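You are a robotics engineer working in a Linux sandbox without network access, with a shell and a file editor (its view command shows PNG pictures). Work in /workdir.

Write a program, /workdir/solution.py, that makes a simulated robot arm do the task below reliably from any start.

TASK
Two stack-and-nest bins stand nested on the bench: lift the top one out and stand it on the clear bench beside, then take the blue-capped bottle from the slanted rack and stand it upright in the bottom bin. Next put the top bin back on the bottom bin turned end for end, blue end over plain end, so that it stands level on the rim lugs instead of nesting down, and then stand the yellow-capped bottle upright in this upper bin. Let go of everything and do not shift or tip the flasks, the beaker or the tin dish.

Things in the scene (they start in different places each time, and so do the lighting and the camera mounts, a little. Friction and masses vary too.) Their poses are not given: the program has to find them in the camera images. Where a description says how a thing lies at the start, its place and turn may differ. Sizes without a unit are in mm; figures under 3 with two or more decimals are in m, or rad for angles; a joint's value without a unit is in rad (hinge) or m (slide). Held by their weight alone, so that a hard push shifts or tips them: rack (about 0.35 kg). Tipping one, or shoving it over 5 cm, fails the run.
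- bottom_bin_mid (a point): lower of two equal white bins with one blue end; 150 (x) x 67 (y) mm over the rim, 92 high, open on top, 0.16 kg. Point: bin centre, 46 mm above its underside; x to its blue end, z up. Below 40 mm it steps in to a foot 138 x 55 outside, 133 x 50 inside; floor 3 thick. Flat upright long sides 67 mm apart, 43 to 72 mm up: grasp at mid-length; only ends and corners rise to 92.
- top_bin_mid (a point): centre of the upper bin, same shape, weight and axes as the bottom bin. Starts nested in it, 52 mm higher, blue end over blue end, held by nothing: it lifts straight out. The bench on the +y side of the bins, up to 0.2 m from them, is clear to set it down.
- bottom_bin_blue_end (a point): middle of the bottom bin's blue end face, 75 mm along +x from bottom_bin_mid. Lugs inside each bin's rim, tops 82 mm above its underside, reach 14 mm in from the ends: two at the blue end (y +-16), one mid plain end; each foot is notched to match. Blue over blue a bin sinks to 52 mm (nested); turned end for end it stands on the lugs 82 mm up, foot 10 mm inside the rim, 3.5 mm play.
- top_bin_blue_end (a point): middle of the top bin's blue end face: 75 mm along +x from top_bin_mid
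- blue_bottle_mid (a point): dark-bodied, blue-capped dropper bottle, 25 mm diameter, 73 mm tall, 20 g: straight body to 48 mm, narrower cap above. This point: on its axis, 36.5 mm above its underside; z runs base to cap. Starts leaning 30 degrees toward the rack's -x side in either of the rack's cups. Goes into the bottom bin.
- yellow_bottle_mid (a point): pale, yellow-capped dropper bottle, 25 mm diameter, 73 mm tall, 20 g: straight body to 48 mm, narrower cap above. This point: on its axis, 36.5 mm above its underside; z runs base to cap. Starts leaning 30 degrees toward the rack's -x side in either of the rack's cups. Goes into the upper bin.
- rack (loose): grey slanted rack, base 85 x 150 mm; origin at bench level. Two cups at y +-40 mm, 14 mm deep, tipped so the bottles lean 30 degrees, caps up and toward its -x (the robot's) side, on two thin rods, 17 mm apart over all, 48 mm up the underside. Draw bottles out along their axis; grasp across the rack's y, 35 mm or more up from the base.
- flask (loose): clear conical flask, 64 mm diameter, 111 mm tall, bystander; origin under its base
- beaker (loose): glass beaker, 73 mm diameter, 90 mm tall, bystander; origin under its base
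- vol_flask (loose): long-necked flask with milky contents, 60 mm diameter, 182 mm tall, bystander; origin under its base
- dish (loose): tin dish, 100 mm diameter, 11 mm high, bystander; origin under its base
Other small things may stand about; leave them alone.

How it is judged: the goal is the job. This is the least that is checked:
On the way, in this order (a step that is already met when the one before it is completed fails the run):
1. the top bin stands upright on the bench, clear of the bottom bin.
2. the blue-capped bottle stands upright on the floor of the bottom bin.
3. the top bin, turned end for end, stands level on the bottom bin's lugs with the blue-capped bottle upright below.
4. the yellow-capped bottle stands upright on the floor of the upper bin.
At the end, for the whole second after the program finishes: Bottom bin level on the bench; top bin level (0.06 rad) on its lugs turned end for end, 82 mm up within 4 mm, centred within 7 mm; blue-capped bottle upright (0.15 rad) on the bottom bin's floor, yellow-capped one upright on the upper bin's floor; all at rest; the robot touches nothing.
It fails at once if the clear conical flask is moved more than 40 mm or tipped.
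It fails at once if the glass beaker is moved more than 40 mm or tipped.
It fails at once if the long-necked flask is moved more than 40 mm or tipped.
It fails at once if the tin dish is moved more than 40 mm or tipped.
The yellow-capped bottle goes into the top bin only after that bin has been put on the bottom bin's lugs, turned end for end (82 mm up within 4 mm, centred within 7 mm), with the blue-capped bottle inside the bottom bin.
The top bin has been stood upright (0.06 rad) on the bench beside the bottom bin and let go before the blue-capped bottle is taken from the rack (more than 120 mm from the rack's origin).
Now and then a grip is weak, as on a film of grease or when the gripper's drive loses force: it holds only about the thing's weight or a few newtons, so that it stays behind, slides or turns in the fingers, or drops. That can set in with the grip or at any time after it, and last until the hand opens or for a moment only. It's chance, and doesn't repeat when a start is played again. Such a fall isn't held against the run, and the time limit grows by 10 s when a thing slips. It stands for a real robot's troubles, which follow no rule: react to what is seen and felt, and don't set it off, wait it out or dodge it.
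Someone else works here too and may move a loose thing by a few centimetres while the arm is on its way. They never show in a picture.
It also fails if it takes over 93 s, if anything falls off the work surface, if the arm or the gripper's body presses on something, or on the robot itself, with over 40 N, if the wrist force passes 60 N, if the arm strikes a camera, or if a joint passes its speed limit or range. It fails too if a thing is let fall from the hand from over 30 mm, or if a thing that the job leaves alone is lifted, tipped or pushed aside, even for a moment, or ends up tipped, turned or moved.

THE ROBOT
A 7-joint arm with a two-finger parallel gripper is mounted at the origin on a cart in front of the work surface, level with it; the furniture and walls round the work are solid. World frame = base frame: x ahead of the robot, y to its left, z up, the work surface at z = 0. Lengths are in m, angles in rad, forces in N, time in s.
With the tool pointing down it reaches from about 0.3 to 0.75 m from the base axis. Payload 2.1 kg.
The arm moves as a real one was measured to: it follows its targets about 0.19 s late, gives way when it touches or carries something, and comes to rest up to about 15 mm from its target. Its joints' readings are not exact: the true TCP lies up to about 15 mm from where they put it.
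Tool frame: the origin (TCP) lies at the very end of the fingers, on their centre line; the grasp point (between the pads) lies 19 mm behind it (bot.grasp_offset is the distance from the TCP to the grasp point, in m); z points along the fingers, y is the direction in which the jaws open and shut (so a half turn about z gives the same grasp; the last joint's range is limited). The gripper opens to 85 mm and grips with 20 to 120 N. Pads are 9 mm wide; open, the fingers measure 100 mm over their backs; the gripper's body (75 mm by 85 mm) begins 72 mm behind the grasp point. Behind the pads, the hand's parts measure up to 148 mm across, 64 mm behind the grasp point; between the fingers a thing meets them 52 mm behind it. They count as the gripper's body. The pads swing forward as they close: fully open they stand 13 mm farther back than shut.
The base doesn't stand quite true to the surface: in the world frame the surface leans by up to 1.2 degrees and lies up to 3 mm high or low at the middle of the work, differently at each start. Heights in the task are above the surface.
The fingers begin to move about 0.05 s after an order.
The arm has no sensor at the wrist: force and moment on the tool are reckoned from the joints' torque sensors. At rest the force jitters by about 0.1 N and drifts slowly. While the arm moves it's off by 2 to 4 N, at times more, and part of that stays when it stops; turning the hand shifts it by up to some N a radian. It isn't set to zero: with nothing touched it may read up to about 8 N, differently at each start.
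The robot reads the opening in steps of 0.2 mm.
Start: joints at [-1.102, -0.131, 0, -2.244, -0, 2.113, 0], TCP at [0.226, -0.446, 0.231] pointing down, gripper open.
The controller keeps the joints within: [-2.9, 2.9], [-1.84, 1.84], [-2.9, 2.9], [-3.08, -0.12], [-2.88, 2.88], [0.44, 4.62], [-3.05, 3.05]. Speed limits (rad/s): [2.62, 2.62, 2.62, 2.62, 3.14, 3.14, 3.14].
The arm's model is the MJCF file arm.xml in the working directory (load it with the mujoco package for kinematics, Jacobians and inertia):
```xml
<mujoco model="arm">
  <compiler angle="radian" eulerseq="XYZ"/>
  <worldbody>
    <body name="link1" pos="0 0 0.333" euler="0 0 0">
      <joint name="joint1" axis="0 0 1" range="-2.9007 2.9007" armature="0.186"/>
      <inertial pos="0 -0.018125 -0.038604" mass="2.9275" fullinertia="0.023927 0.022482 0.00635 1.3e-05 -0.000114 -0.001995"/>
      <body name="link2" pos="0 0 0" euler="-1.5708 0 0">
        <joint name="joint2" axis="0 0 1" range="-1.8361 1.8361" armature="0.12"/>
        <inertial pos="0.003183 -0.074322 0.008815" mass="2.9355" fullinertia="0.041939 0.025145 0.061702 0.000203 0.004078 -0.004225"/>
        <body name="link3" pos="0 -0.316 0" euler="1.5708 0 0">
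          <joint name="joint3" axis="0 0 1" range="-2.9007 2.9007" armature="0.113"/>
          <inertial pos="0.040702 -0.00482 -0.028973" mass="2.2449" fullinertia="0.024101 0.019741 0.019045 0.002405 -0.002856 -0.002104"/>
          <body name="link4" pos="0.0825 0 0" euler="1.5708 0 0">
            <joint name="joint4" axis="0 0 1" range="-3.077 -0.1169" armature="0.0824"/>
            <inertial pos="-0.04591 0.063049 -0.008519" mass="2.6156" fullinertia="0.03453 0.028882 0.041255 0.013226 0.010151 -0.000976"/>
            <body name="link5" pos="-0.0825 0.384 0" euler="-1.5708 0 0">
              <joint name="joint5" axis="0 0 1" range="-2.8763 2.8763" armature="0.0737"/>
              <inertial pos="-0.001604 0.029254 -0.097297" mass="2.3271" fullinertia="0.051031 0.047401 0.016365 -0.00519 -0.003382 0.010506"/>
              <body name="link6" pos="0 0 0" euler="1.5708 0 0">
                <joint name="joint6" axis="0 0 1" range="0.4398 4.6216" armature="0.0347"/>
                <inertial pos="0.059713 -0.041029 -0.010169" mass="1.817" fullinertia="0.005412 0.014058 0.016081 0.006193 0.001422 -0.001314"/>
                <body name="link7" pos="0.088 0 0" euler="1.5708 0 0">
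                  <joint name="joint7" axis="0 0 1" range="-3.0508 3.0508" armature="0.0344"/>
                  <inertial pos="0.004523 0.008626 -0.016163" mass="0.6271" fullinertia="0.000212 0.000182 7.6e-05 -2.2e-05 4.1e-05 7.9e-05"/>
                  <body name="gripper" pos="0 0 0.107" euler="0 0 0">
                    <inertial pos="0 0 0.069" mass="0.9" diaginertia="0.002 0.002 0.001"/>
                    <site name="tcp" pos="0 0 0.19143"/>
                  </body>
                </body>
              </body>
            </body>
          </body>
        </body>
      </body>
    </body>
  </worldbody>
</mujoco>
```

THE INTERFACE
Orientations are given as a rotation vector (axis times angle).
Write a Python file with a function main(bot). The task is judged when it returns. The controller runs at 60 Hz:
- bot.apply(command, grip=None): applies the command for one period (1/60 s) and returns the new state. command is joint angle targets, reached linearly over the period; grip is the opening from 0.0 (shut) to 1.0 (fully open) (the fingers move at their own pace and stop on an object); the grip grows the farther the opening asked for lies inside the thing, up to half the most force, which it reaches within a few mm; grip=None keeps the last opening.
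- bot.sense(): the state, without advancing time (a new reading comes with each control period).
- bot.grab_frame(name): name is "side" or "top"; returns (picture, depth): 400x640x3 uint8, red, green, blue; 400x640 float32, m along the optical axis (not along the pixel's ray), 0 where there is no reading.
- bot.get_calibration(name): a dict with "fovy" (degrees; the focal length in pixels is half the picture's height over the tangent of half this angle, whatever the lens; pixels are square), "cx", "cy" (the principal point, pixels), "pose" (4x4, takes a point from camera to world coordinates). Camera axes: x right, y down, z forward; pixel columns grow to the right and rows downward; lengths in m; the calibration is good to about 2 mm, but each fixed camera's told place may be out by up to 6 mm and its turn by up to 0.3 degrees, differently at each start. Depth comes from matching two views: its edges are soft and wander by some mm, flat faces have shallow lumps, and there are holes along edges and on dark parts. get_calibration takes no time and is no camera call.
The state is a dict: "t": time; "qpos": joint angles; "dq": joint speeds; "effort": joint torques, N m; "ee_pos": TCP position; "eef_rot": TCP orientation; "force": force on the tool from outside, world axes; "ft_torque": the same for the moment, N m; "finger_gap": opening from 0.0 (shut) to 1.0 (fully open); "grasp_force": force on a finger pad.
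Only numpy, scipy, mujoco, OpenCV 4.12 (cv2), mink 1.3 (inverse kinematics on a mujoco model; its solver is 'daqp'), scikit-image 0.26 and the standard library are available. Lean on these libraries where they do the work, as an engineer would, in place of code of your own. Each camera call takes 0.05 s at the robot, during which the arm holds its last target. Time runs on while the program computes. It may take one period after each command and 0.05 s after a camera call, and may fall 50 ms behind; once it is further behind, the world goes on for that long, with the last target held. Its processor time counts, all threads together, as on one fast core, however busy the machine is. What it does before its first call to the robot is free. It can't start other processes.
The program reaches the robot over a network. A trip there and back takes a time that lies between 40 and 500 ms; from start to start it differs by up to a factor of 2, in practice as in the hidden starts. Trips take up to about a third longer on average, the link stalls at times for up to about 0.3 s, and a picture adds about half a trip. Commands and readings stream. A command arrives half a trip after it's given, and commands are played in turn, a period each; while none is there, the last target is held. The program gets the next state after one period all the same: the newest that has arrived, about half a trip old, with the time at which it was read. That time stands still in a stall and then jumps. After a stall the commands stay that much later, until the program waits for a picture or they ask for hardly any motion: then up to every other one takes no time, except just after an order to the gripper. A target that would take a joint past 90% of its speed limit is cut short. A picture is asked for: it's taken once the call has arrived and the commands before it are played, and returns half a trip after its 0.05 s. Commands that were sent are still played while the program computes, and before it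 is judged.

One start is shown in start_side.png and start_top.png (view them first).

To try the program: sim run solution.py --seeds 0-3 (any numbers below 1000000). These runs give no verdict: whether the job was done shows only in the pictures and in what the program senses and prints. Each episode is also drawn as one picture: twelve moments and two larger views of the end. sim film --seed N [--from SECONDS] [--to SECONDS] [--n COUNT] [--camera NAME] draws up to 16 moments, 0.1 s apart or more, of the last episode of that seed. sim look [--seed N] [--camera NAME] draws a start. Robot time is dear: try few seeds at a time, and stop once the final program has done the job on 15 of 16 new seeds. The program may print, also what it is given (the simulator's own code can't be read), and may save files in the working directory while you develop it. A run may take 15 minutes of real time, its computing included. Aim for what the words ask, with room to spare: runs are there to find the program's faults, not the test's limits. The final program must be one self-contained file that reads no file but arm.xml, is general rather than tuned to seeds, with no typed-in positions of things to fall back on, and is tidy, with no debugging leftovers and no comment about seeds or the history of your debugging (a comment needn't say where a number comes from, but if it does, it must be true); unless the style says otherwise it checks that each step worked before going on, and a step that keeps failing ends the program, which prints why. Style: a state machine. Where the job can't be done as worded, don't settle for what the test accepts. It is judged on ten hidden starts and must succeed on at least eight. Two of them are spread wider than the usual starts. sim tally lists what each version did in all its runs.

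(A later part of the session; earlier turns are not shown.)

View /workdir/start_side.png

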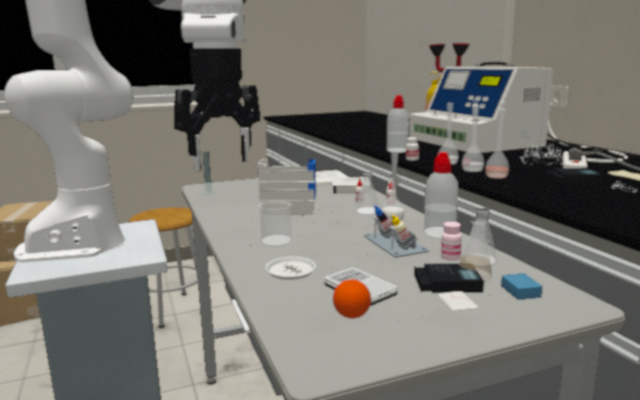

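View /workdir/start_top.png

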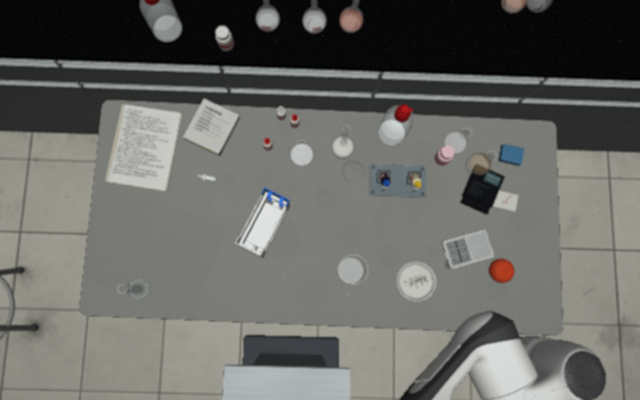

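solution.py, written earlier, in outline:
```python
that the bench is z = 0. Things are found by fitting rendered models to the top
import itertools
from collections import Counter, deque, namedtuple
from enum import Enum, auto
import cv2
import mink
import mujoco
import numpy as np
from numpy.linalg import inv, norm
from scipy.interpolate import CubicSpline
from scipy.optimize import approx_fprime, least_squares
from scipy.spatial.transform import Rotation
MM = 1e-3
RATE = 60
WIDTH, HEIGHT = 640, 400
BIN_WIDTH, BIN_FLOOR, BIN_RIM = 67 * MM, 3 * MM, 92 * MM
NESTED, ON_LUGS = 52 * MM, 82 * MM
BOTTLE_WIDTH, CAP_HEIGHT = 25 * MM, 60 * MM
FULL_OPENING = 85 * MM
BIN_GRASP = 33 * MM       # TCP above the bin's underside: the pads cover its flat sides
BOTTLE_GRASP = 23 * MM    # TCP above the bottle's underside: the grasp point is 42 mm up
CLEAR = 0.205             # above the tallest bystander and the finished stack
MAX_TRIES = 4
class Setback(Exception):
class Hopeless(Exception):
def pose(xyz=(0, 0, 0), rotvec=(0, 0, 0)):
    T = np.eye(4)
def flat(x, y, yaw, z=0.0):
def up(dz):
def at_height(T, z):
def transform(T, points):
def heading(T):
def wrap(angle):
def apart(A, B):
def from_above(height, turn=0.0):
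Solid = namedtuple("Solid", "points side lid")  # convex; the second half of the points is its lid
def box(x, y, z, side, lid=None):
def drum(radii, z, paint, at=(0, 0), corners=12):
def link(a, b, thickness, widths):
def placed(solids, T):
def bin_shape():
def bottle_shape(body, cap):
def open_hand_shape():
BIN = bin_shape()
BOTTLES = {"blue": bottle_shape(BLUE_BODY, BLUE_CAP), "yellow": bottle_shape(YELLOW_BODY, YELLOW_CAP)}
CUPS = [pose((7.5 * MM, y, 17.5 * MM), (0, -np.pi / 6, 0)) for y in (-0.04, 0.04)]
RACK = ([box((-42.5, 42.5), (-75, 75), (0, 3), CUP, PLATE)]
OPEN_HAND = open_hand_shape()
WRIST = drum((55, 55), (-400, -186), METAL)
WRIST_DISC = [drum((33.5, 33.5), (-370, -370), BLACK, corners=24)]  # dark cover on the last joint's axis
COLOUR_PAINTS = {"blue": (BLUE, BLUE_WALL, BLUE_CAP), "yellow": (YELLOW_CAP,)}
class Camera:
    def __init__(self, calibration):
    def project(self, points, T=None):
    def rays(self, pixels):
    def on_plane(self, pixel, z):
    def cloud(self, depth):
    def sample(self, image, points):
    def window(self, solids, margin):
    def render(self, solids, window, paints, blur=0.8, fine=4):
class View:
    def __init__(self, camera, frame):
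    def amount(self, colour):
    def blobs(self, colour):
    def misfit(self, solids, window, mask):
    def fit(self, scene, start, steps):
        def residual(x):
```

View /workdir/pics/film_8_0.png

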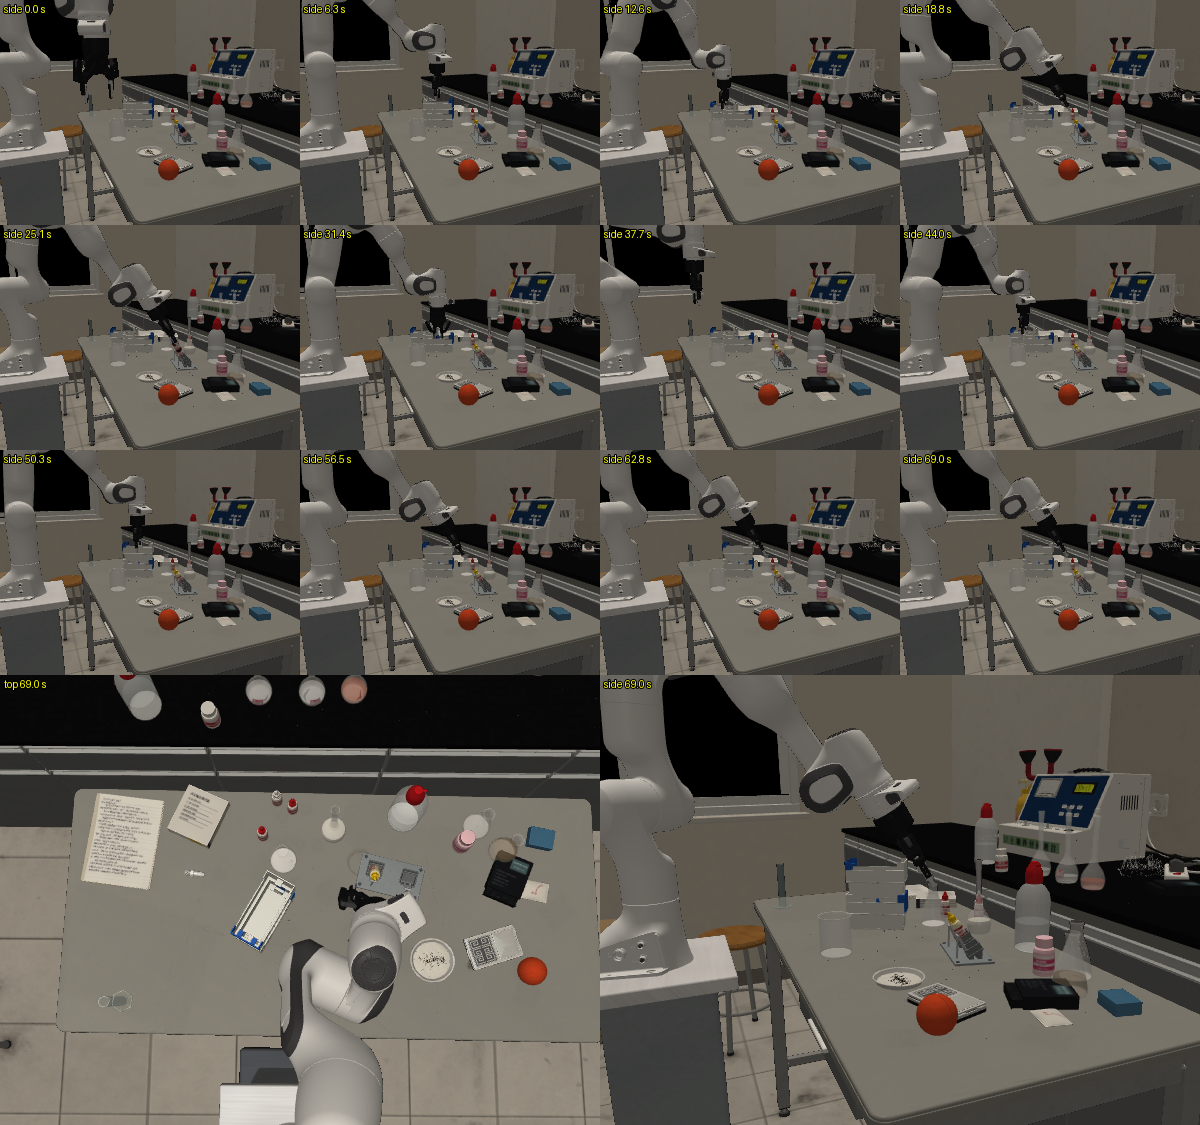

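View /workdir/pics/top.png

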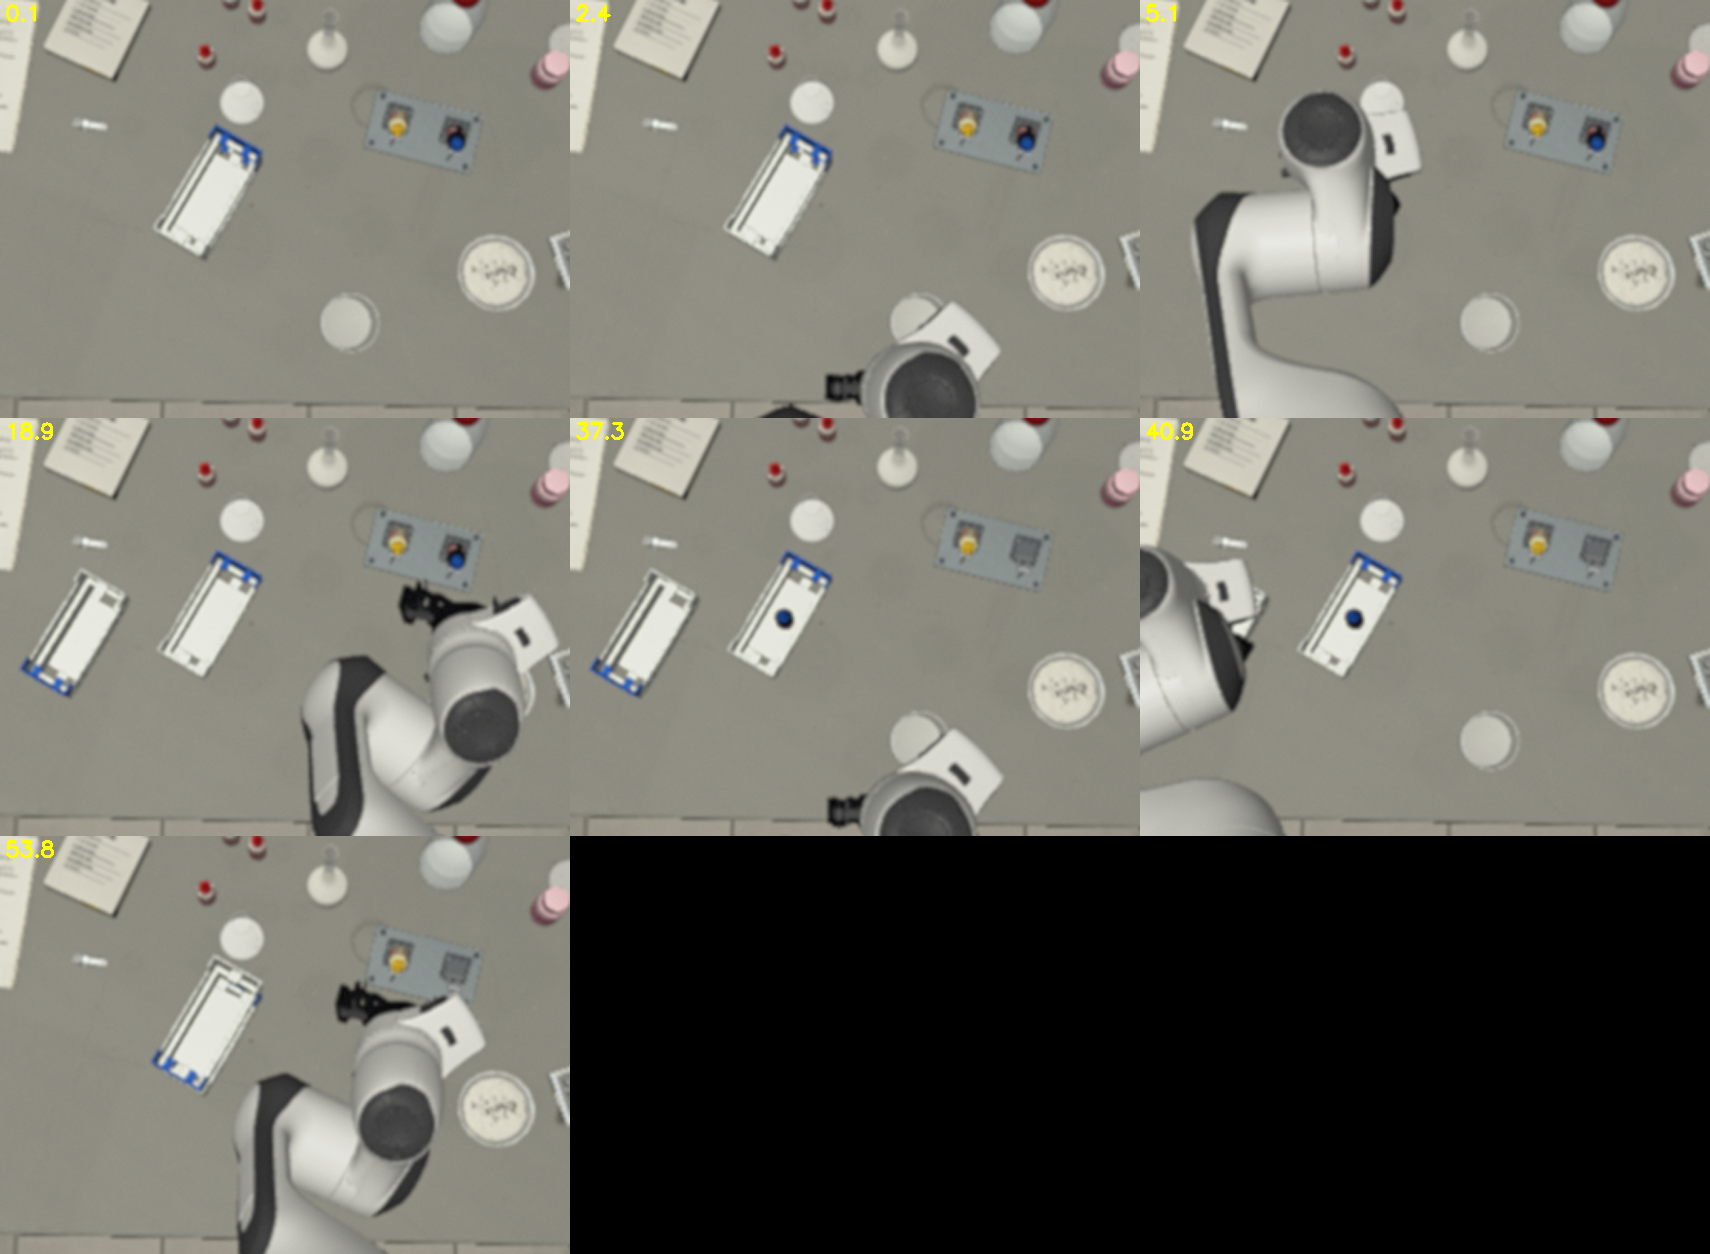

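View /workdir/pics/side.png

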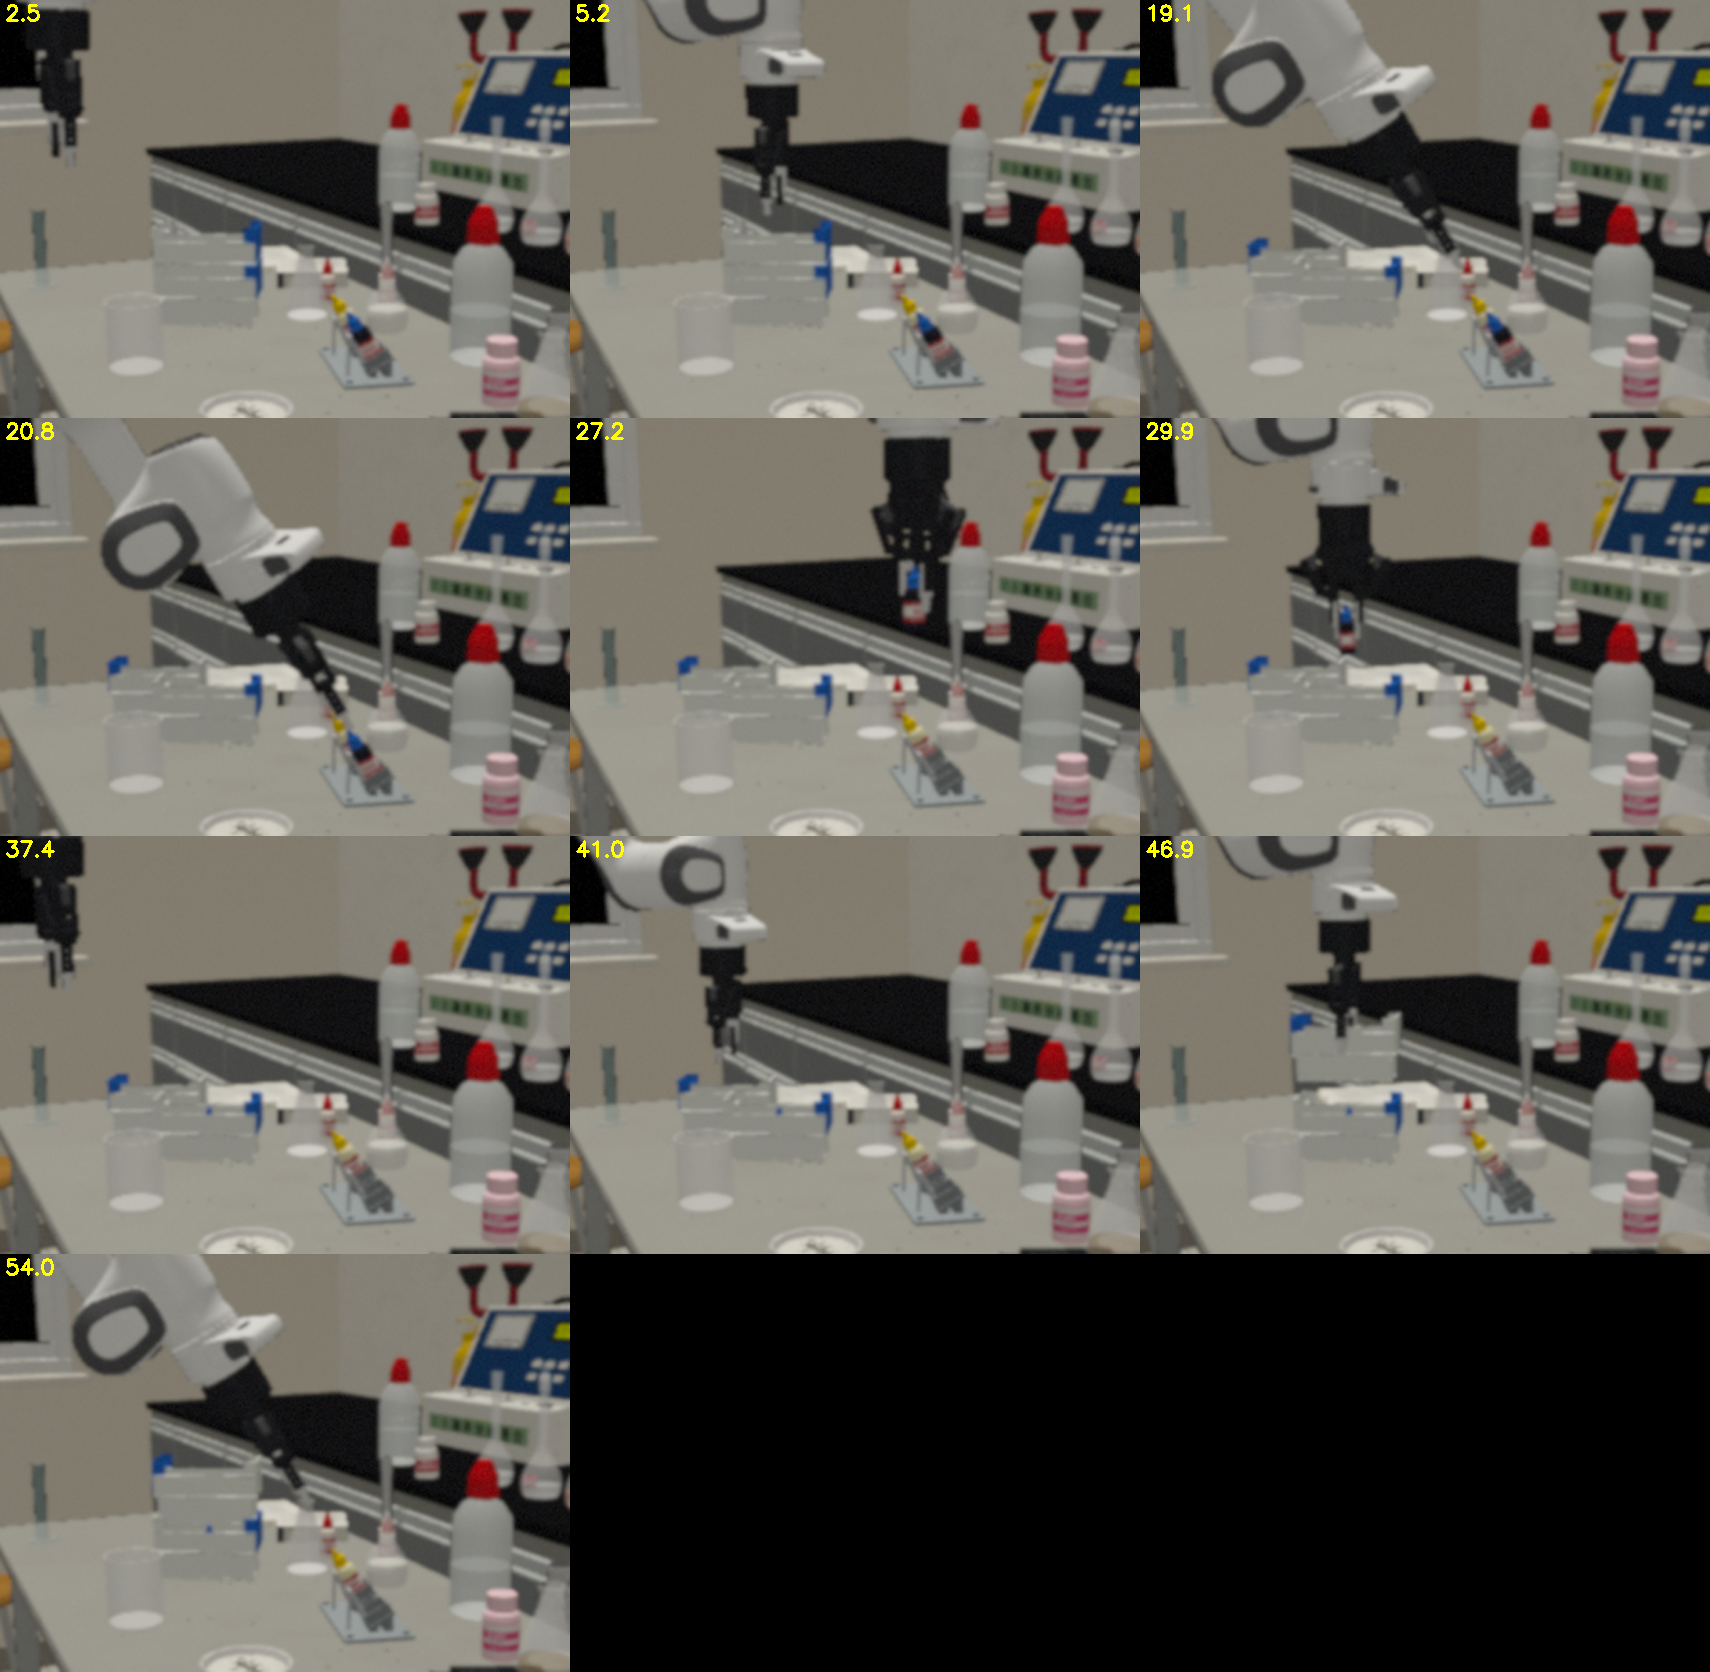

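```bash
cd /workdir; cat > dev/lg.py <<'E'
import sys; sys.path.insert(0,'.')
from solution import *; import pickle
np.set_printoptions(precision=1,suppress=True,linewidth=220)
R=pickle.load(open('data/run_%s.pkl'%sys.argv[1],'rb')); K=Kinematics(); t0,t1,st=float(sys.argv[2]),float(sys.argv[3]),int(sys.argv[4])
for c,g,s in R['log'][::st]:
    if t0<=s['t']<=t1: print('%.2f'%s['t'],'cmd',K.forward(c)[:3,3]*1e3,'pos',s['ee_pos']*1e3,'F',s['force'],'M',s['ft_torque']*10,'gap %.1f/%.1f %.0f'%(s['finger_gap']*85,g*85,s['grasp_force']),'dq %.3f'%abs(s['dq']).max())
E
python - <<'E'
import pickle,numpy as np
np.set_printoptions(precision=3,suppress=True,linewidth=220)
R=pickle.load(open('data/run_90337.pkl','rb'))
for n,s,f in R['fr'][:18]: print(n,s['t'],s['qpos'],s['ee_pos'],abs(s['dq']).max().round(3),round(s['finger_gap'],2))
E
python dev/lg.py 90337 12 15 5; python dev/lg.py 90337 31 34 5;  python dev/lg.py 90337 47 50.5 5
```

```text
top 0.1 [-1.102 -0.129 -0.    -2.243 -0.     2.112 -0.   ] [ 0.226 -0.446  0.231] 0.001 1.0
side 0.225 [-1.102 -0.129 -0.    -2.243 -0.     2.112  0.   ] [ 0.226 -0.446  0.231] 0.001 1.0
top 2.35 [-0.274 -0.78  -0.007 -2.727  0.009  1.937 -0.277] [ 0.298 -0.082  0.252] 0.038 1.0
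side 2.475 [-0.274 -0.785 -0.006 -2.727  0.009  1.937 -0.277] [ 0.298 -0.082  0.254] 0.036 1.0
top 5.0917 [ 0.108  0.03  -0.    -2.251  0.013  2.293  0.628] [0.525 0.059 0.161] 0.005 1.0
side 5.2167 [ 0.108  0.03  -0.    -2.251  0.013  2.293  0.628] [0.525 0.059 0.161] 0.001 1.0
top 18.9333 [-1.321  0.145  0.877 -2.483  0.144  3.093 -0.381] [ 0.554 -0.255  0.143] 0.023 1.0
side 19.0667 [-1.321  0.143  0.877 -2.483  0.144  3.093 -0.381] [ 0.554 -0.256  0.144] 0.006 1.0
side 20.75 [-0.929  0.314  0.463 -2.383 -0.072  3.19  -0.214] [ 0.587 -0.264  0.099] 0.004 0.7
side 27.1583 [-0.434  0.28   0.001 -1.716 -0.007  2.01  -0.72 ] [ 0.583 -0.271  0.233] 0.003 0.25
side 29.875 [ 0.099  0.035  0.002 -2.255 -0.005  2.31  -0.941] [0.528 0.053 0.158] 0.01 0.25
top 37.2917 [-0.288 -0.825  0.002 -2.727 -0.002  1.92  -0.282] [ 0.294 -0.087  0.264] 0.055 1.0
side 37.4167 [-0.288 -0.816  0.002 -2.727 -0.003  1.923 -0.282] [ 0.295 -0.088  0.262] 0.068 1.0
top 40.85 [ 0.428  0.158  0.004 -2.206 -0.003  2.393  0.963] [0.505 0.233 0.12 ] 0.002 1.0
side 40.975 [ 0.428  0.158  0.004 -2.206 -0.003  2.393  0.963] [0.505 0.233 0.12 ] 0.002 1.0
side 46.85 [ 0.1    0.037  0.005 -2.24  -0.002  2.291  0.627] [0.529 0.056 0.163] 0.014 0.76
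top 53.825 [-0.743  0.064  0.45  -2.523  0.129  3.124 -0.182] [ 0.576 -0.18   0.152] 0.001 1.0
side 53.95 [-0.743  0.064  0.45  -2.523  0.129  3.124 -0.182] [ 0.576 -0.18   0.152] 0.001 1.0
12.03 cmd [507.7 233.2  60.9] pos [502.8 230.4  93. ] F [  2.6 -11.4  -4.5] M [-19.7  -5.2   5.1] gap 64.7/0.0 68 dq 0.333
12.11 cmd [507.9 233.3  56.2] pos [502.8 230.3  82. ] F [  2.6 -10.6  -3.1] M [-19.   -4.6   4.7] gap 64.7/0.0 68 dq 0.301
12.20 cmd [508.7 233.8  53.7] pos [502.9 230.2  70.2] F [  2.2 -10.5  -4.2] M [-18.2  -4.4   4.5] gap 64.7/0.0 68 dq 0.249
12.28 cmd [510.  234.4  53.1] pos [503.2 230.3  61.3] F [  1.2 -10.1  -3.8] M [-18.2  -2.4   4.2] gap 64.7/0.0 68 dq 0.202
12.37 cmd [510.7 234.8  53.7] pos [503.4 230.3  54.7] F [ 1.1 -9.7 -2.8] M [-17.6  -2.    4.2] gap 64.7/0.0 68 dq 0.144
12.45 cmd [509.1 234.2  59.7] pos [503.5 230.3  50.2] F [  1.3 -10.   -3.7] M [-17.8  -2.6   4.2] gap 64.7/0.0 68 dq 0.085
12.53 cmd [507.5 233.6  63. ] pos [503.6 230.3  48. ] F [  2.1 -10.   -3.5] M [-17.8  -3.9   4.2] gap 64.7/0.0 68 dq 0.032
12.62 cmd [507.3 233.7  63.9] pos [503.7 230.4  47.6] F [  1.8 -10.2  -3. ] M [-17.9  -3.4   4.4] gap 64.7/0.0 68 dq 0.010
12.70 cmd [507.3 233.8  65.1] pos [504.5 230.8  48.3] F [  1.8 -10.2  -4.1] M [-17.9  -3.6   4.3] gap 64.7/0.0 68 dq 0.024
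12.78 cmd [506.6 233.6  65.8] pos [505.8 231.6  49.8] F [ 2.1 -9.9 -4.7] M [-17.2  -4.5   4.3] gap 64.7/0.0 68 dq 0.023
12.87 cmd [505.9 233.3  66. ] pos [506.9 232.3  51.4] F [  2.  -10.5  -4.9] M [-18.2  -4.3   4.3] gap 64.7/0.0 68 dq 0.024
12.95 cmd [505.4 233.1  66. ] pos [507.5 232.9  52.7] F [  1.9 -11.1  -5.3] M [-19.2  -4.4   4.5] gap 64.7/0.0 68 dq 0.028
13.03 cmd [505.  232.9  65.8] pos [508.  233.2  53.9] F [  2.3 -11.1  -5.3] M [-19.2  -4.9   4.9] gap 64.7/0.0 68 dq 0.022
13.12 cmd [507.7 234.4  54.9] pos [508.3 233.5  54.7] F [  2.4 -10.9  -5.2] M [-19.   -5.2   4.5] gap 64.7/0.0 68 dq 0.013
13.20 cmd [508.2 234.8  51.2] pos [508.4 233.6  55.1] F [  2.4 -11.   -5.2] M [-19.1  -5.    4.5] gap 64.7/0.0 68 dq 0.004
13.28 cmd [508.1 234.8  48.8] pos [508.3 233.6  55. ] F [  2.5 -11.2  -5.2] M [-19.2  -5.3   4.7] gap 64.7/0.0 68 dq 0.007
13.37 cmd [508.  234.9  46.6] pos [507.7 233.4  54.1] F [  2.3 -10.9  -4. ] M [-19.1  -4.7   4.7] gap 64.7/0.0 68 dq 0.030
13.45 cmd [508.  235.1  44.4] pos [506.6 232.9  51.9] F [ 1.8 -9.9 -3.3] M [-17.8  -3.4   4.2] gap 64.7/0.0 68 dq 0.059
13.53 cmd [507.9 235.3  42.1] pos [505.8 232.5  49.1] F [ 1.8 -9.6 -2.9] M [-17.3  -3.2   4.1] gap 64.7/0.0 68 dq 0.072
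13.61 cmd [508.  235.4  40. ] pos [505.4 232.4  46.6] F [  0.6 -10.1   2.8] M [-20.7  -1.2   4. ] gap 64.7/0.0 68 dq 0.056
13.70 cmd [505.1 233.7  49. ] pos [505.9 232.8  46.4] F [  0.9 -11.6   2.6] M [-24.4  -2.1   3.7] gap 64.7/0.0 68 dq 0.025
13.78 cmd [504.9 233.7  49.5] pos [506.2 232.9  46.5] F [  0.9 -11.5   1.6] M [-24.   -2.2   4. ] gap 64.7/0.0 68 dq 0.009
13.87 cmd [504.9 233.7  49.5] pos [506.3 233.   46.4] F [  0.9 -11.2   1.9] M [-22.8  -2.4   3.8] gap 64.7/0.0 68 dq 0.002
13.95 cmd [504.9 233.7  49.5] pos [506.3 232.9  46.5] F [  1.1 -11.4   1.2] M [-23.5  -3.1   4.1] gap 64.7/67.6 68 dq 0.001
14.03 cmd [504.9 233.7  49.5] pos [506.3 232.9  46.5] F [  2.6 -10.8  -1.2] M [-20.4  -6.4   4.7] gap 65.4/72.4 42 dq 0.009
14.12 cmd [504.9 233.7  49.5] pos [506.2 233.   46.4] F [  2.1 -10.8  -1.1] M [-18.8  -3.6   4.5] gap 70.0/77.3 0 dq 0.006
14.20 cmd [504.9 233.7  49.5] pos [506.3 233.   46.4] F [  1.7 -10.8  -1.4] M [-19.   -3.2   4.5] gap 75.0/82.1 0 dq 0.002
14.28 cmd [504.9 233.7  49.5] pos [506.3 233.   46.4] F [  1.7 -10.7  -1.4] M [-18.8  -3.3   4.4] gap 79.8/85.0 0 dq 0.001
14.37 cmd [504.9 233.7  49.5] pos [506.2 233.   46.4] F [  1.6 -10.7  -1.5] M [-18.8  -3.2   4.4] gap 84.6/85.0 0 dq 0.001
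14.45 cmd [504.9 233.7  49.5] pos [506.2 232.9  46.4] F [  1.6 -10.9  -1.6] M [-19.1  -3.2   4.4] gap 84.9/85.0 0 dq 0.001
14.53 cmd [504.5 233.5  50.4] pos [506.3 233.   46.4] F [  1.8 -10.9  -1.6] M [-19.1  -3.2   4.3] gap 84.9/85.0 0 dq 0.001
14.62 cmd [502.7 232.3  60.6] pos [506.3 233.   46.4] F [  1.7 -11.   -1.7] M [-19.2  -3.3   4.5] gap 84.9/85.0 0 dq 0.002
14.70 cmd [503.2 231.6  77.8] pos [506.2 233.   46.4] F [  1.8 -10.9  -1.7] M [-19.   -3.5   4.6] gap 84.9/85.0 0 dq 0.005
14.78 cmd [502.9 230.3 101.1] pos [505.7 232.7  47. ] F [  2.2 -10.7  -3.1] M [-18.6  -4.5   4.6] gap 84.9/85.0 0 dq 0.114
14.87 cmd [502.2 229.  125.6] pos [505.  232.4  51.6] F [  2.  -11.3  -5.1] M [-19.4  -4.7   5. ] gap 84.9/85.0 0 dq 0.307
14.95 cmd [501.8 228.2 146.8] pos [505.4 232.7  63.6] F [  2.1 -10.7  -6.1] M [-17.9  -5.2   4.8] gap 84.9/85.0 0 dq 0.504
31.07 cmd [529.9  59.8  46.1] pos [526.1  54.4  78.8] F [-6.8 -7.7 -1.7] M [-13.8  12.1   5.1] gap 21.2/0.0 59 dq 0.326
31.16 cmd [531.   60.2  45.6] pos [526.2  54.4  67.6] F [-6.  -7.3 -1. ] M [-12.9  10.9   4.7] gap 21.2/0.0 59 dq 0.274
31.24 cmd [531.8  60.6  46.4] pos [526.4  54.5  58.4] F [-5.3 -7.2 -2.4] M [-13.3   9.4   4.5] gap 21.2/0.0 59 dq 0.223
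31.32 cmd [532.   60.8  47.3] pos [526.5  54.6  51.3] F [-5.1 -7.5 -2.3] M [-13.6   9.    4.5] gap 21.2/0.0 59 dq 0.160
31.41 cmd [530.6  60.9  51.5] pos [526.5  54.8  46.6] F [-5.3 -7.2 -2. ] M [-13.1   9.4   4.6] gap 21.2/0.0 59 dq 0.097
31.49 cmd [529.1  61.   54.5] pos [526.4  55.   44.1] F [-5.6 -7.6 -1.8] M [-13.5   9.9   4.8] gap 21.2/0.0 59 dq 0.037
31.57 cmd [528.5  61.1  55.6] pos [526.4  55.3  43.6] F [-6.  -7.5 -1.7] M [-13.5  10.5   4.7] gap 21.2/0.0 59 dq 0.006
31.66 cmd [528.6  61.2  56.4] pos [526.8  55.7  43.9] F [-6.1 -7.7 -1.8] M [-13.8  10.6   4.9] gap 21.2/0.0 59 dq 0.010
31.74 cmd [528.5  61.2  57.2] pos [527.3  56.   44.3] F [-6.3 -7.8 -2.1] M [-14.1  10.9   5.1] gap 21.2/0.0 59 dq 0.009
31.82 cmd [528.2  61.2  57.7] pos [527.9  56.2  45.1] F [-6.4 -7.8 -2.4] M [-14.2  11.    5. ] gap 21.2/0.0 59 dq 0.020
31.82 cmd [528.2  61.3  58.1] pos [527.9  56.2  45.1] F [-6.4 -7.8 -2.4] M [-14.2  11.    5. ] gap 21.2/0.0 59 dq 0.020
31.82 cmd [531.7  61.8  47.1] pos [527.9  56.2  45.1] F [-6.4 -7.8 -2.4] M [-14.2  11.    5. ] gap 21.2/0.0 59 dq 0.020
32.08 cmd [532.   61.9  44.1] pos [530.   56.6  48.7] F [-6.  -7.5 -3.5] M [-14.3   9.9   4.8] gap 21.2/0.0 59 dq 0.023
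32.16 cmd [532.   62.1  41.9] pos [530.5  56.6  49.6] F [-6.2 -7.6 -3.5] M [-14.7  10.4   4.9] gap 21.2/0.0 59 dq 0.017
32.24 cmd [532.1  62.2  39.7] pos [530.8  56.7  50.1] F [-6.1 -7.5 -3. ] M [-14.6  10.4   4.8] gap 21.2/0.0 59 dq 0.008
32.33 cmd [532.1  62.4  37.5] pos [530.5  56.7  49.6] F [-6.3 -7.4 -2.9] M [-13.8  10.8   4.8] gap 21.2/0.0 59 dq 0.025
32.41 cmd [532.2  62.5  35.3] pos [530.   56.8  48. ] F [-5.6 -6.7 -2.3] M [-12.4   9.6   4.3] gap 21.2/0.0 59 dq 0.050
32.49 cmd [532.1  62.6  32.5] pos [529.7  56.9  45.8] F [-6.2 -7.  -2.1] M [-13.2  10.9   4.7] gap 21.2/0.0 59 dq 0.065
32.58 cmd [532.4  62.7  29.9] pos [529.5  57.   43.2] F [-5.7 -7.9 -1.7] M [-14.1  10.1   4.8] gap 21.2/0.0 59 dq 0.070
32.66 cmd [532.9  62.8  27.5] pos [529.3  57.   40.6] F [-5.7 -8.6 -1. ] M [-15.3  10.5   5.1] gap 21.2/0.0 59 dq 0.070
32.74 cmd [533.3  63.   25.1] pos [529.1  57.1  38.1] F [-6.  -7.5 -0.5] M [-13.2  11.1   4.6] gap 21.2/0.0 59 dq 0.066
32.83 cmd [533.7  63.1  22.6] pos [528.9  57.2  35.6] F [-6.8 -7.9 -0.1] M [-13.7  12.5   5.2] gap 21.2/0.0 59 dq 0.067
32.91 cmd [533.4  63.1  23.9] pos [528.8  57.2  33.1] F [-10.9  -8.6  13.7] M [-15.4  21.8   5.5] gap 21.4/0.0 61 dq 0.081
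32.99 cmd [530.1  62.2  34.6] pos [529.7  57.4  33.1] F [-8.7 -8.1  2.9] M [-13.9  16.5   5.7] gap 21.2/0.0 59 dq 0.028
33.08 cmd [530.   62.1  35. ] pos [530.3  57.4  33.1] F [-9.2 -8.   5.3] M [-14.1  18.6   5.6] gap 21.2/0.0 59 dq 0.031
33.16 cmd [530.   62.1  35. ] pos [530.9  57.6  33. ] F [-9.5 -7.8  6.4] M [-14.   19.3   5.5] gap 21.2/0.0 60 dq 0.036
33.24 cmd [530.   62.1  35. ] pos [531.3  57.7  33.1] F [-8.7 -8.1  3.3] M [-14.3  16.9   5.7] gap 21.2/25.2 59 dq 0.003
33.33 cmd [530.   62.1  35. ] pos [531.3  57.7  33.2] F [-8.7 -8.2  3. ] M [-15.   16.4   5.4] gap 21.2/30.1 59 dq 0.001
33.41 cmd [530.   62.1  35. ] pos [531.3  57.7  33.1] F [-7.7 -7.9 -0.2] M [-13.9  14.2   5.4] gap 21.7/35.1 48 dq 0.005
33.49 cmd [530.   62.1  35. ] pos [531.3  57.9  33.1] F [-7.7 -7.8 -0.5] M [-13.8  14.    5.6] gap 26.4/40.0 0 dq 0.008
33.58 cmd [530.   62.1  35. ] pos [531.2  58.3  33.1] F [-8.  -7.8 -0.9] M [-14.1  14.3   5.5] gap 31.3/45.0 0 dq 0.007
33.66 cmd [530.   62.1  35. ] pos [531.2  58.5  33.1] F [-7.9 -8.  -1.1] M [-14.3  13.9   5.4] gap 36.3/45.0 0 dq 0.002
33.74 cmd [530.   62.1  35. ] pos [531.2  58.5  33.1] F [-7.8 -8.  -1.2] M [-14.   13.9   5.3] gap 41.3/45.0 0 dq 0.002
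33.83 cmd [530.   62.1  35. ] pos [531.2  58.5  33.1] F [-7.7 -7.9 -1.1] M [-14.2  13.9   5.4] gap 44.9/45.0 0 dq 0.001
33.91 cmd [530.   62.1  35. ] pos [531.2  58.5  33.1] F [-7.8 -8.1 -1.1] M [-14.2  13.8   5.5] gap 45.0/45.0 0 dq 0.001
33.99 cmd [528.6  61.7  37.8] pos [531.2  58.5  33.1] F [-7.7 -8.1 -1.2] M [-14.4  13.9   5.4] gap 45.0/45.0 0 dq 0.001
47.07 cmd [531.2  56.4 148.1] pos [529.9  54.6 163.7] F [-3.   1.1 -5.3] M [0.9 6.8 1.5] gap 64.7/0.0 68 dq 0.048
47.15 cmd [531.   56.7 139.7] pos [529.8  54.4 162. ] F [-2.8  1.5 -3.1] M [2.2 5.7 1.6] gap 64.7/0.0 68 dq 0.148
47.23 cmd [531.   56.7 136.4] pos [529.3  54.5 156.7] F [-3.   1.8 -2.1] M [3.1 5.6 1.7] gap 64.7/0.0 68 dq 0.237
47.32 cmd [531.3  56.4 138.2] pos [528.3  54.6 148.4] F [-3.4  1.5 -1.7] M [3.  5.8 1.4] gap 64.7/0.0 68 dq 0.248
47.40 cmd [532.2  56.2 143.4] pos [527.2  54.5 139.7] F [-3.2  0.9 -3.2] M [1.5 5.7 1.3] gap 64.7/0.0 68 dq 0.174
47.48 cmd [529.7  56.  148.4] pos [526.6  54.4 133.8] F [-3.1  0.6 -4.1] M [0.8 5.8 1. ] gap 64.7/0.0 68 dq 0.096
47.57 cmd [529.5  55.9 149.5] pos [526.4  54.4 132.1] F [-2.8  0.9 -4.3] M [1.2 5.4 1.3] gap 64.7/0.0 68 dq 0.009
47.65 cmd [529.6  55.9 150.2] pos [527.4  54.5 133.5] F [-3.3  0.3 -4.4] M [-0.2  6.6  1.3] gap 64.7/0.0 68 dq 0.029
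47.73 cmd [529.2  55.8 150.2] pos [529.1  54.7 135.6] F [-4.2  0.2 -4.9] M [-0.4  8.4  1.5] gap 64.7/0.0 68 dq 0.027
47.82 cmd [528.5  55.7 150.1] pos [530.2  54.8 137.4] F [-3.7  0.2 -5.5] M [-0.9  8.   1.4] gap 64.7/0.0 68 dq 0.027
47.90 cmd [528.   55.6 150.1] pos [530.7  54.8 138.5] F [-3.3  0.5 -5.1] M [0.2 7.2 1.2] gap 64.7/0.0 68 dq 0.019
47.98 cmd [528.1  55.6 150.1] pos [530.6  54.8 139. ] F [-3.   0.6 -5.6] M [0.  7.  1.4] gap 64.7/0.0 68 dq 0.013
48.07 cmd [528.2  55.5 150.3] pos [530.4  54.8 139.1] F [-2.7  0.5 -5.5] M [-0.2  6.3  1.1] gap 64.7/0.0 68 dq 0.007
48.15 cmd [528.4  55.5 150.7] pos [530.3  54.8 139.1] F [-3.   0.4 -5.4] M [-0.2  6.9  1.3] gap 64.7/0.0 68 dq 0.003
48.23 cmd [528.4  55.5 151.1] pos [530.2  54.8 139.1] F [-3.   0.5 -5.5] M [-0.3  6.8  1.2] gap 64.7/0.0 68 dq 0.001
48.32 cmd [528.5  55.4 151.5] pos [530.2  54.8 139.1] F [-3.1  0.4 -5.5] M [-0.3  6.7  1.3] gap 64.7/0.0 68 dq 0.002
48.40 cmd [528.5  55.4 151.9] pos [530.3  54.8 139.2] F [-2.9  0.6 -5.6] M [0.1 6.7 1.2] gap 64.7/0.0 68 dq 0.003
48.48 cmd [528.5  55.4 152.2] pos [530.3  54.8 139.4] F [-2.7  0.4 -5.4] M [-0.3  6.3  1.2] gap 64.7/0.0 68 dq 0.008
48.57 cmd [528.6  55.3 152.3] pos [530.4  54.8 139.8] F [-2.9  0.3 -5.4] M [-0.6  6.5  1. ] gap 64.7/0.0 68 dq 0.010
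48.65 cmd [528.8  55.3 152.3] pos [530.4  54.8 140.2] F [-2.8  0.6 -5.6] M [-0.   6.7  1.1] gap 64.7/0.0 68 dq 0.010
48.73 cmd [529.   55.3 152.2] pos [530.3  54.8 140.5] F [-2.6  0.8 -5.4] M [0.4 6.1 1.3] gap 64.7/0.0 68 dq 0.008
48.82 cmd [531.2  55.5 142.1] pos [530.3  54.8 140.7] F [-2.5  0.9 -5.4] M [0.4 6.  1.2] gap 64.7/0.0 68 dq 0.003
48.90 cmd [531.7  55.6 138.8] pos [530.3  54.8 140.8] F [-2.5  0.9 -5.4] M [0.6 5.9 1.1] gap 64.7/0.0 68 dq 0.001
48.98 cmd [531.8  55.6 136.6] pos [530.2  54.8 140.5] F [-2.4  1.  -4.8] M [1.1 5.7 1.4] gap 64.7/0.0 68 dq 0.012
49.07 cmd [531.8  55.6 134.5] pos [529.4  54.7 139.2] F [-2.1  0.9 -3.7] M [1.1 4.8 1.1] gap 64.7/0.0 68 dq 0.032
49.15 cmd [531.7  55.6 132.3] pos [528.8  54.6 137.1] F [-3.   1.1 -2.7] M [2.1 5.6 1.5] gap 64.7/0.0 68 dq 0.046
49.23 cmd [531.8  55.7 130.1] pos [528.5  54.6 134.6] F [-2.9  1.6 -2.3] M [2.8 5.4 1.7] gap 64.7/0.0 68 dq 0.061
49.32 cmd [532.1  55.7 128. ] pos [528.4  54.6 132. ] F [-2.6  1.2 -2. ] M [2.4 4.6 1.2] gap 64.7/0.0 68 dq 0.064
49.40 cmd [532.4  55.7 126. ] pos [528.3  54.6 129.5] F [-2.3  1.1 -2.2] M [2.3 4.2 1.1] gap 64.7/0.0 68 dq 0.069
49.48 cmd [532.6  55.8 123.9] pos [528.5  54.6 127.2] F [-3.4  1.4 -0.4] M [3.  6.5 1.5] gap 64.7/0.0 68 dq 0.071
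49.57 cmd [529.9  55.8 132.4] pos [529.6  54.7 126.9] F [-3.3  1.  -1.5] M [1.3 5.8 1.3] gap 64.7/0.0 68 dq 0.050
49.65 cmd [529.7  55.9 133.3] pos [530.2  54.8 126.8] F [-4.   0.8 -0.1] M [0.9 8.1 1.5] gap 64.7/0.0 69 dq 0.017
49.73 cmd [529.7  55.9 133.4] pos [530.2  54.8 126.8] F [-3.4  0.9 -1.2] M [0.9 6.8 1.3] gap 64.7/0.0 69 dq 0.002
49.82 cmd [529.7  55.9 133.4] pos [530.2  54.8 126.8] F [-3.4  0.8 -1.2] M [1.1 6.7 1.3] gap 64.7/66.6 68 dq 0.001
49.90 cmd [529.7  55.9 133.4] pos [530.2  54.8 126.8] F [-2.8  0.8 -3. ] M [0.9 5.7 1.3] gap 65.2/71.5 51 dq 0.004
49.98 cmd [529.7  55.9 133.4] pos [530.2  54.8 126.9] F [-3.   1.  -1.4] M [1.3 6.4 1.5] gap 69.7/76.3 0 dq 0.004
50.07 cmd [529.7  55.9 133.4] pos [530.2  54.8 126.9] F [-2.9  1.1 -1.7] M [1.5 5.9 1.4] gap 74.5/81.1 0 dq 0.001
50.15 cmd [529.7  55.9 133.4] pos [530.3  54.8 127. ] F [-3.   1.  -1.7] M [1.4 5.9 1.5] gap 79.4/85.0 0 dq 0.001
50.23 cmd [529.7  55.9 133.4] pos [530.3  54.8 127. ] F [-2.9  1.  -1.6] M [1.5 6.  1.4] gap 84.2/85.0 0 dq 0.001
50.32 cmd [529.7  55.9 133.4] pos [530.3  54.8 127. ] F [-2.8  1.1 -1.8] M [1.3 5.8 1.4] gap 84.9/85.0 0 dq 0.001
50.39 cmd [529.7  55.9 133.4] pos [530.3  54.8 127. ] F [-2.8  1.1 -1.8] M [1.4 5.8 1.3] gap 84.9/85.0 0 dq 0.002
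50.48 cmd [528.3  55.6 142.1] pos [530.3  54.8 127. ] F [-2.8  1.1 -1.8] M [1.5 5.9 1.5] gap 84.9/85.0 0 dq 0.002
```

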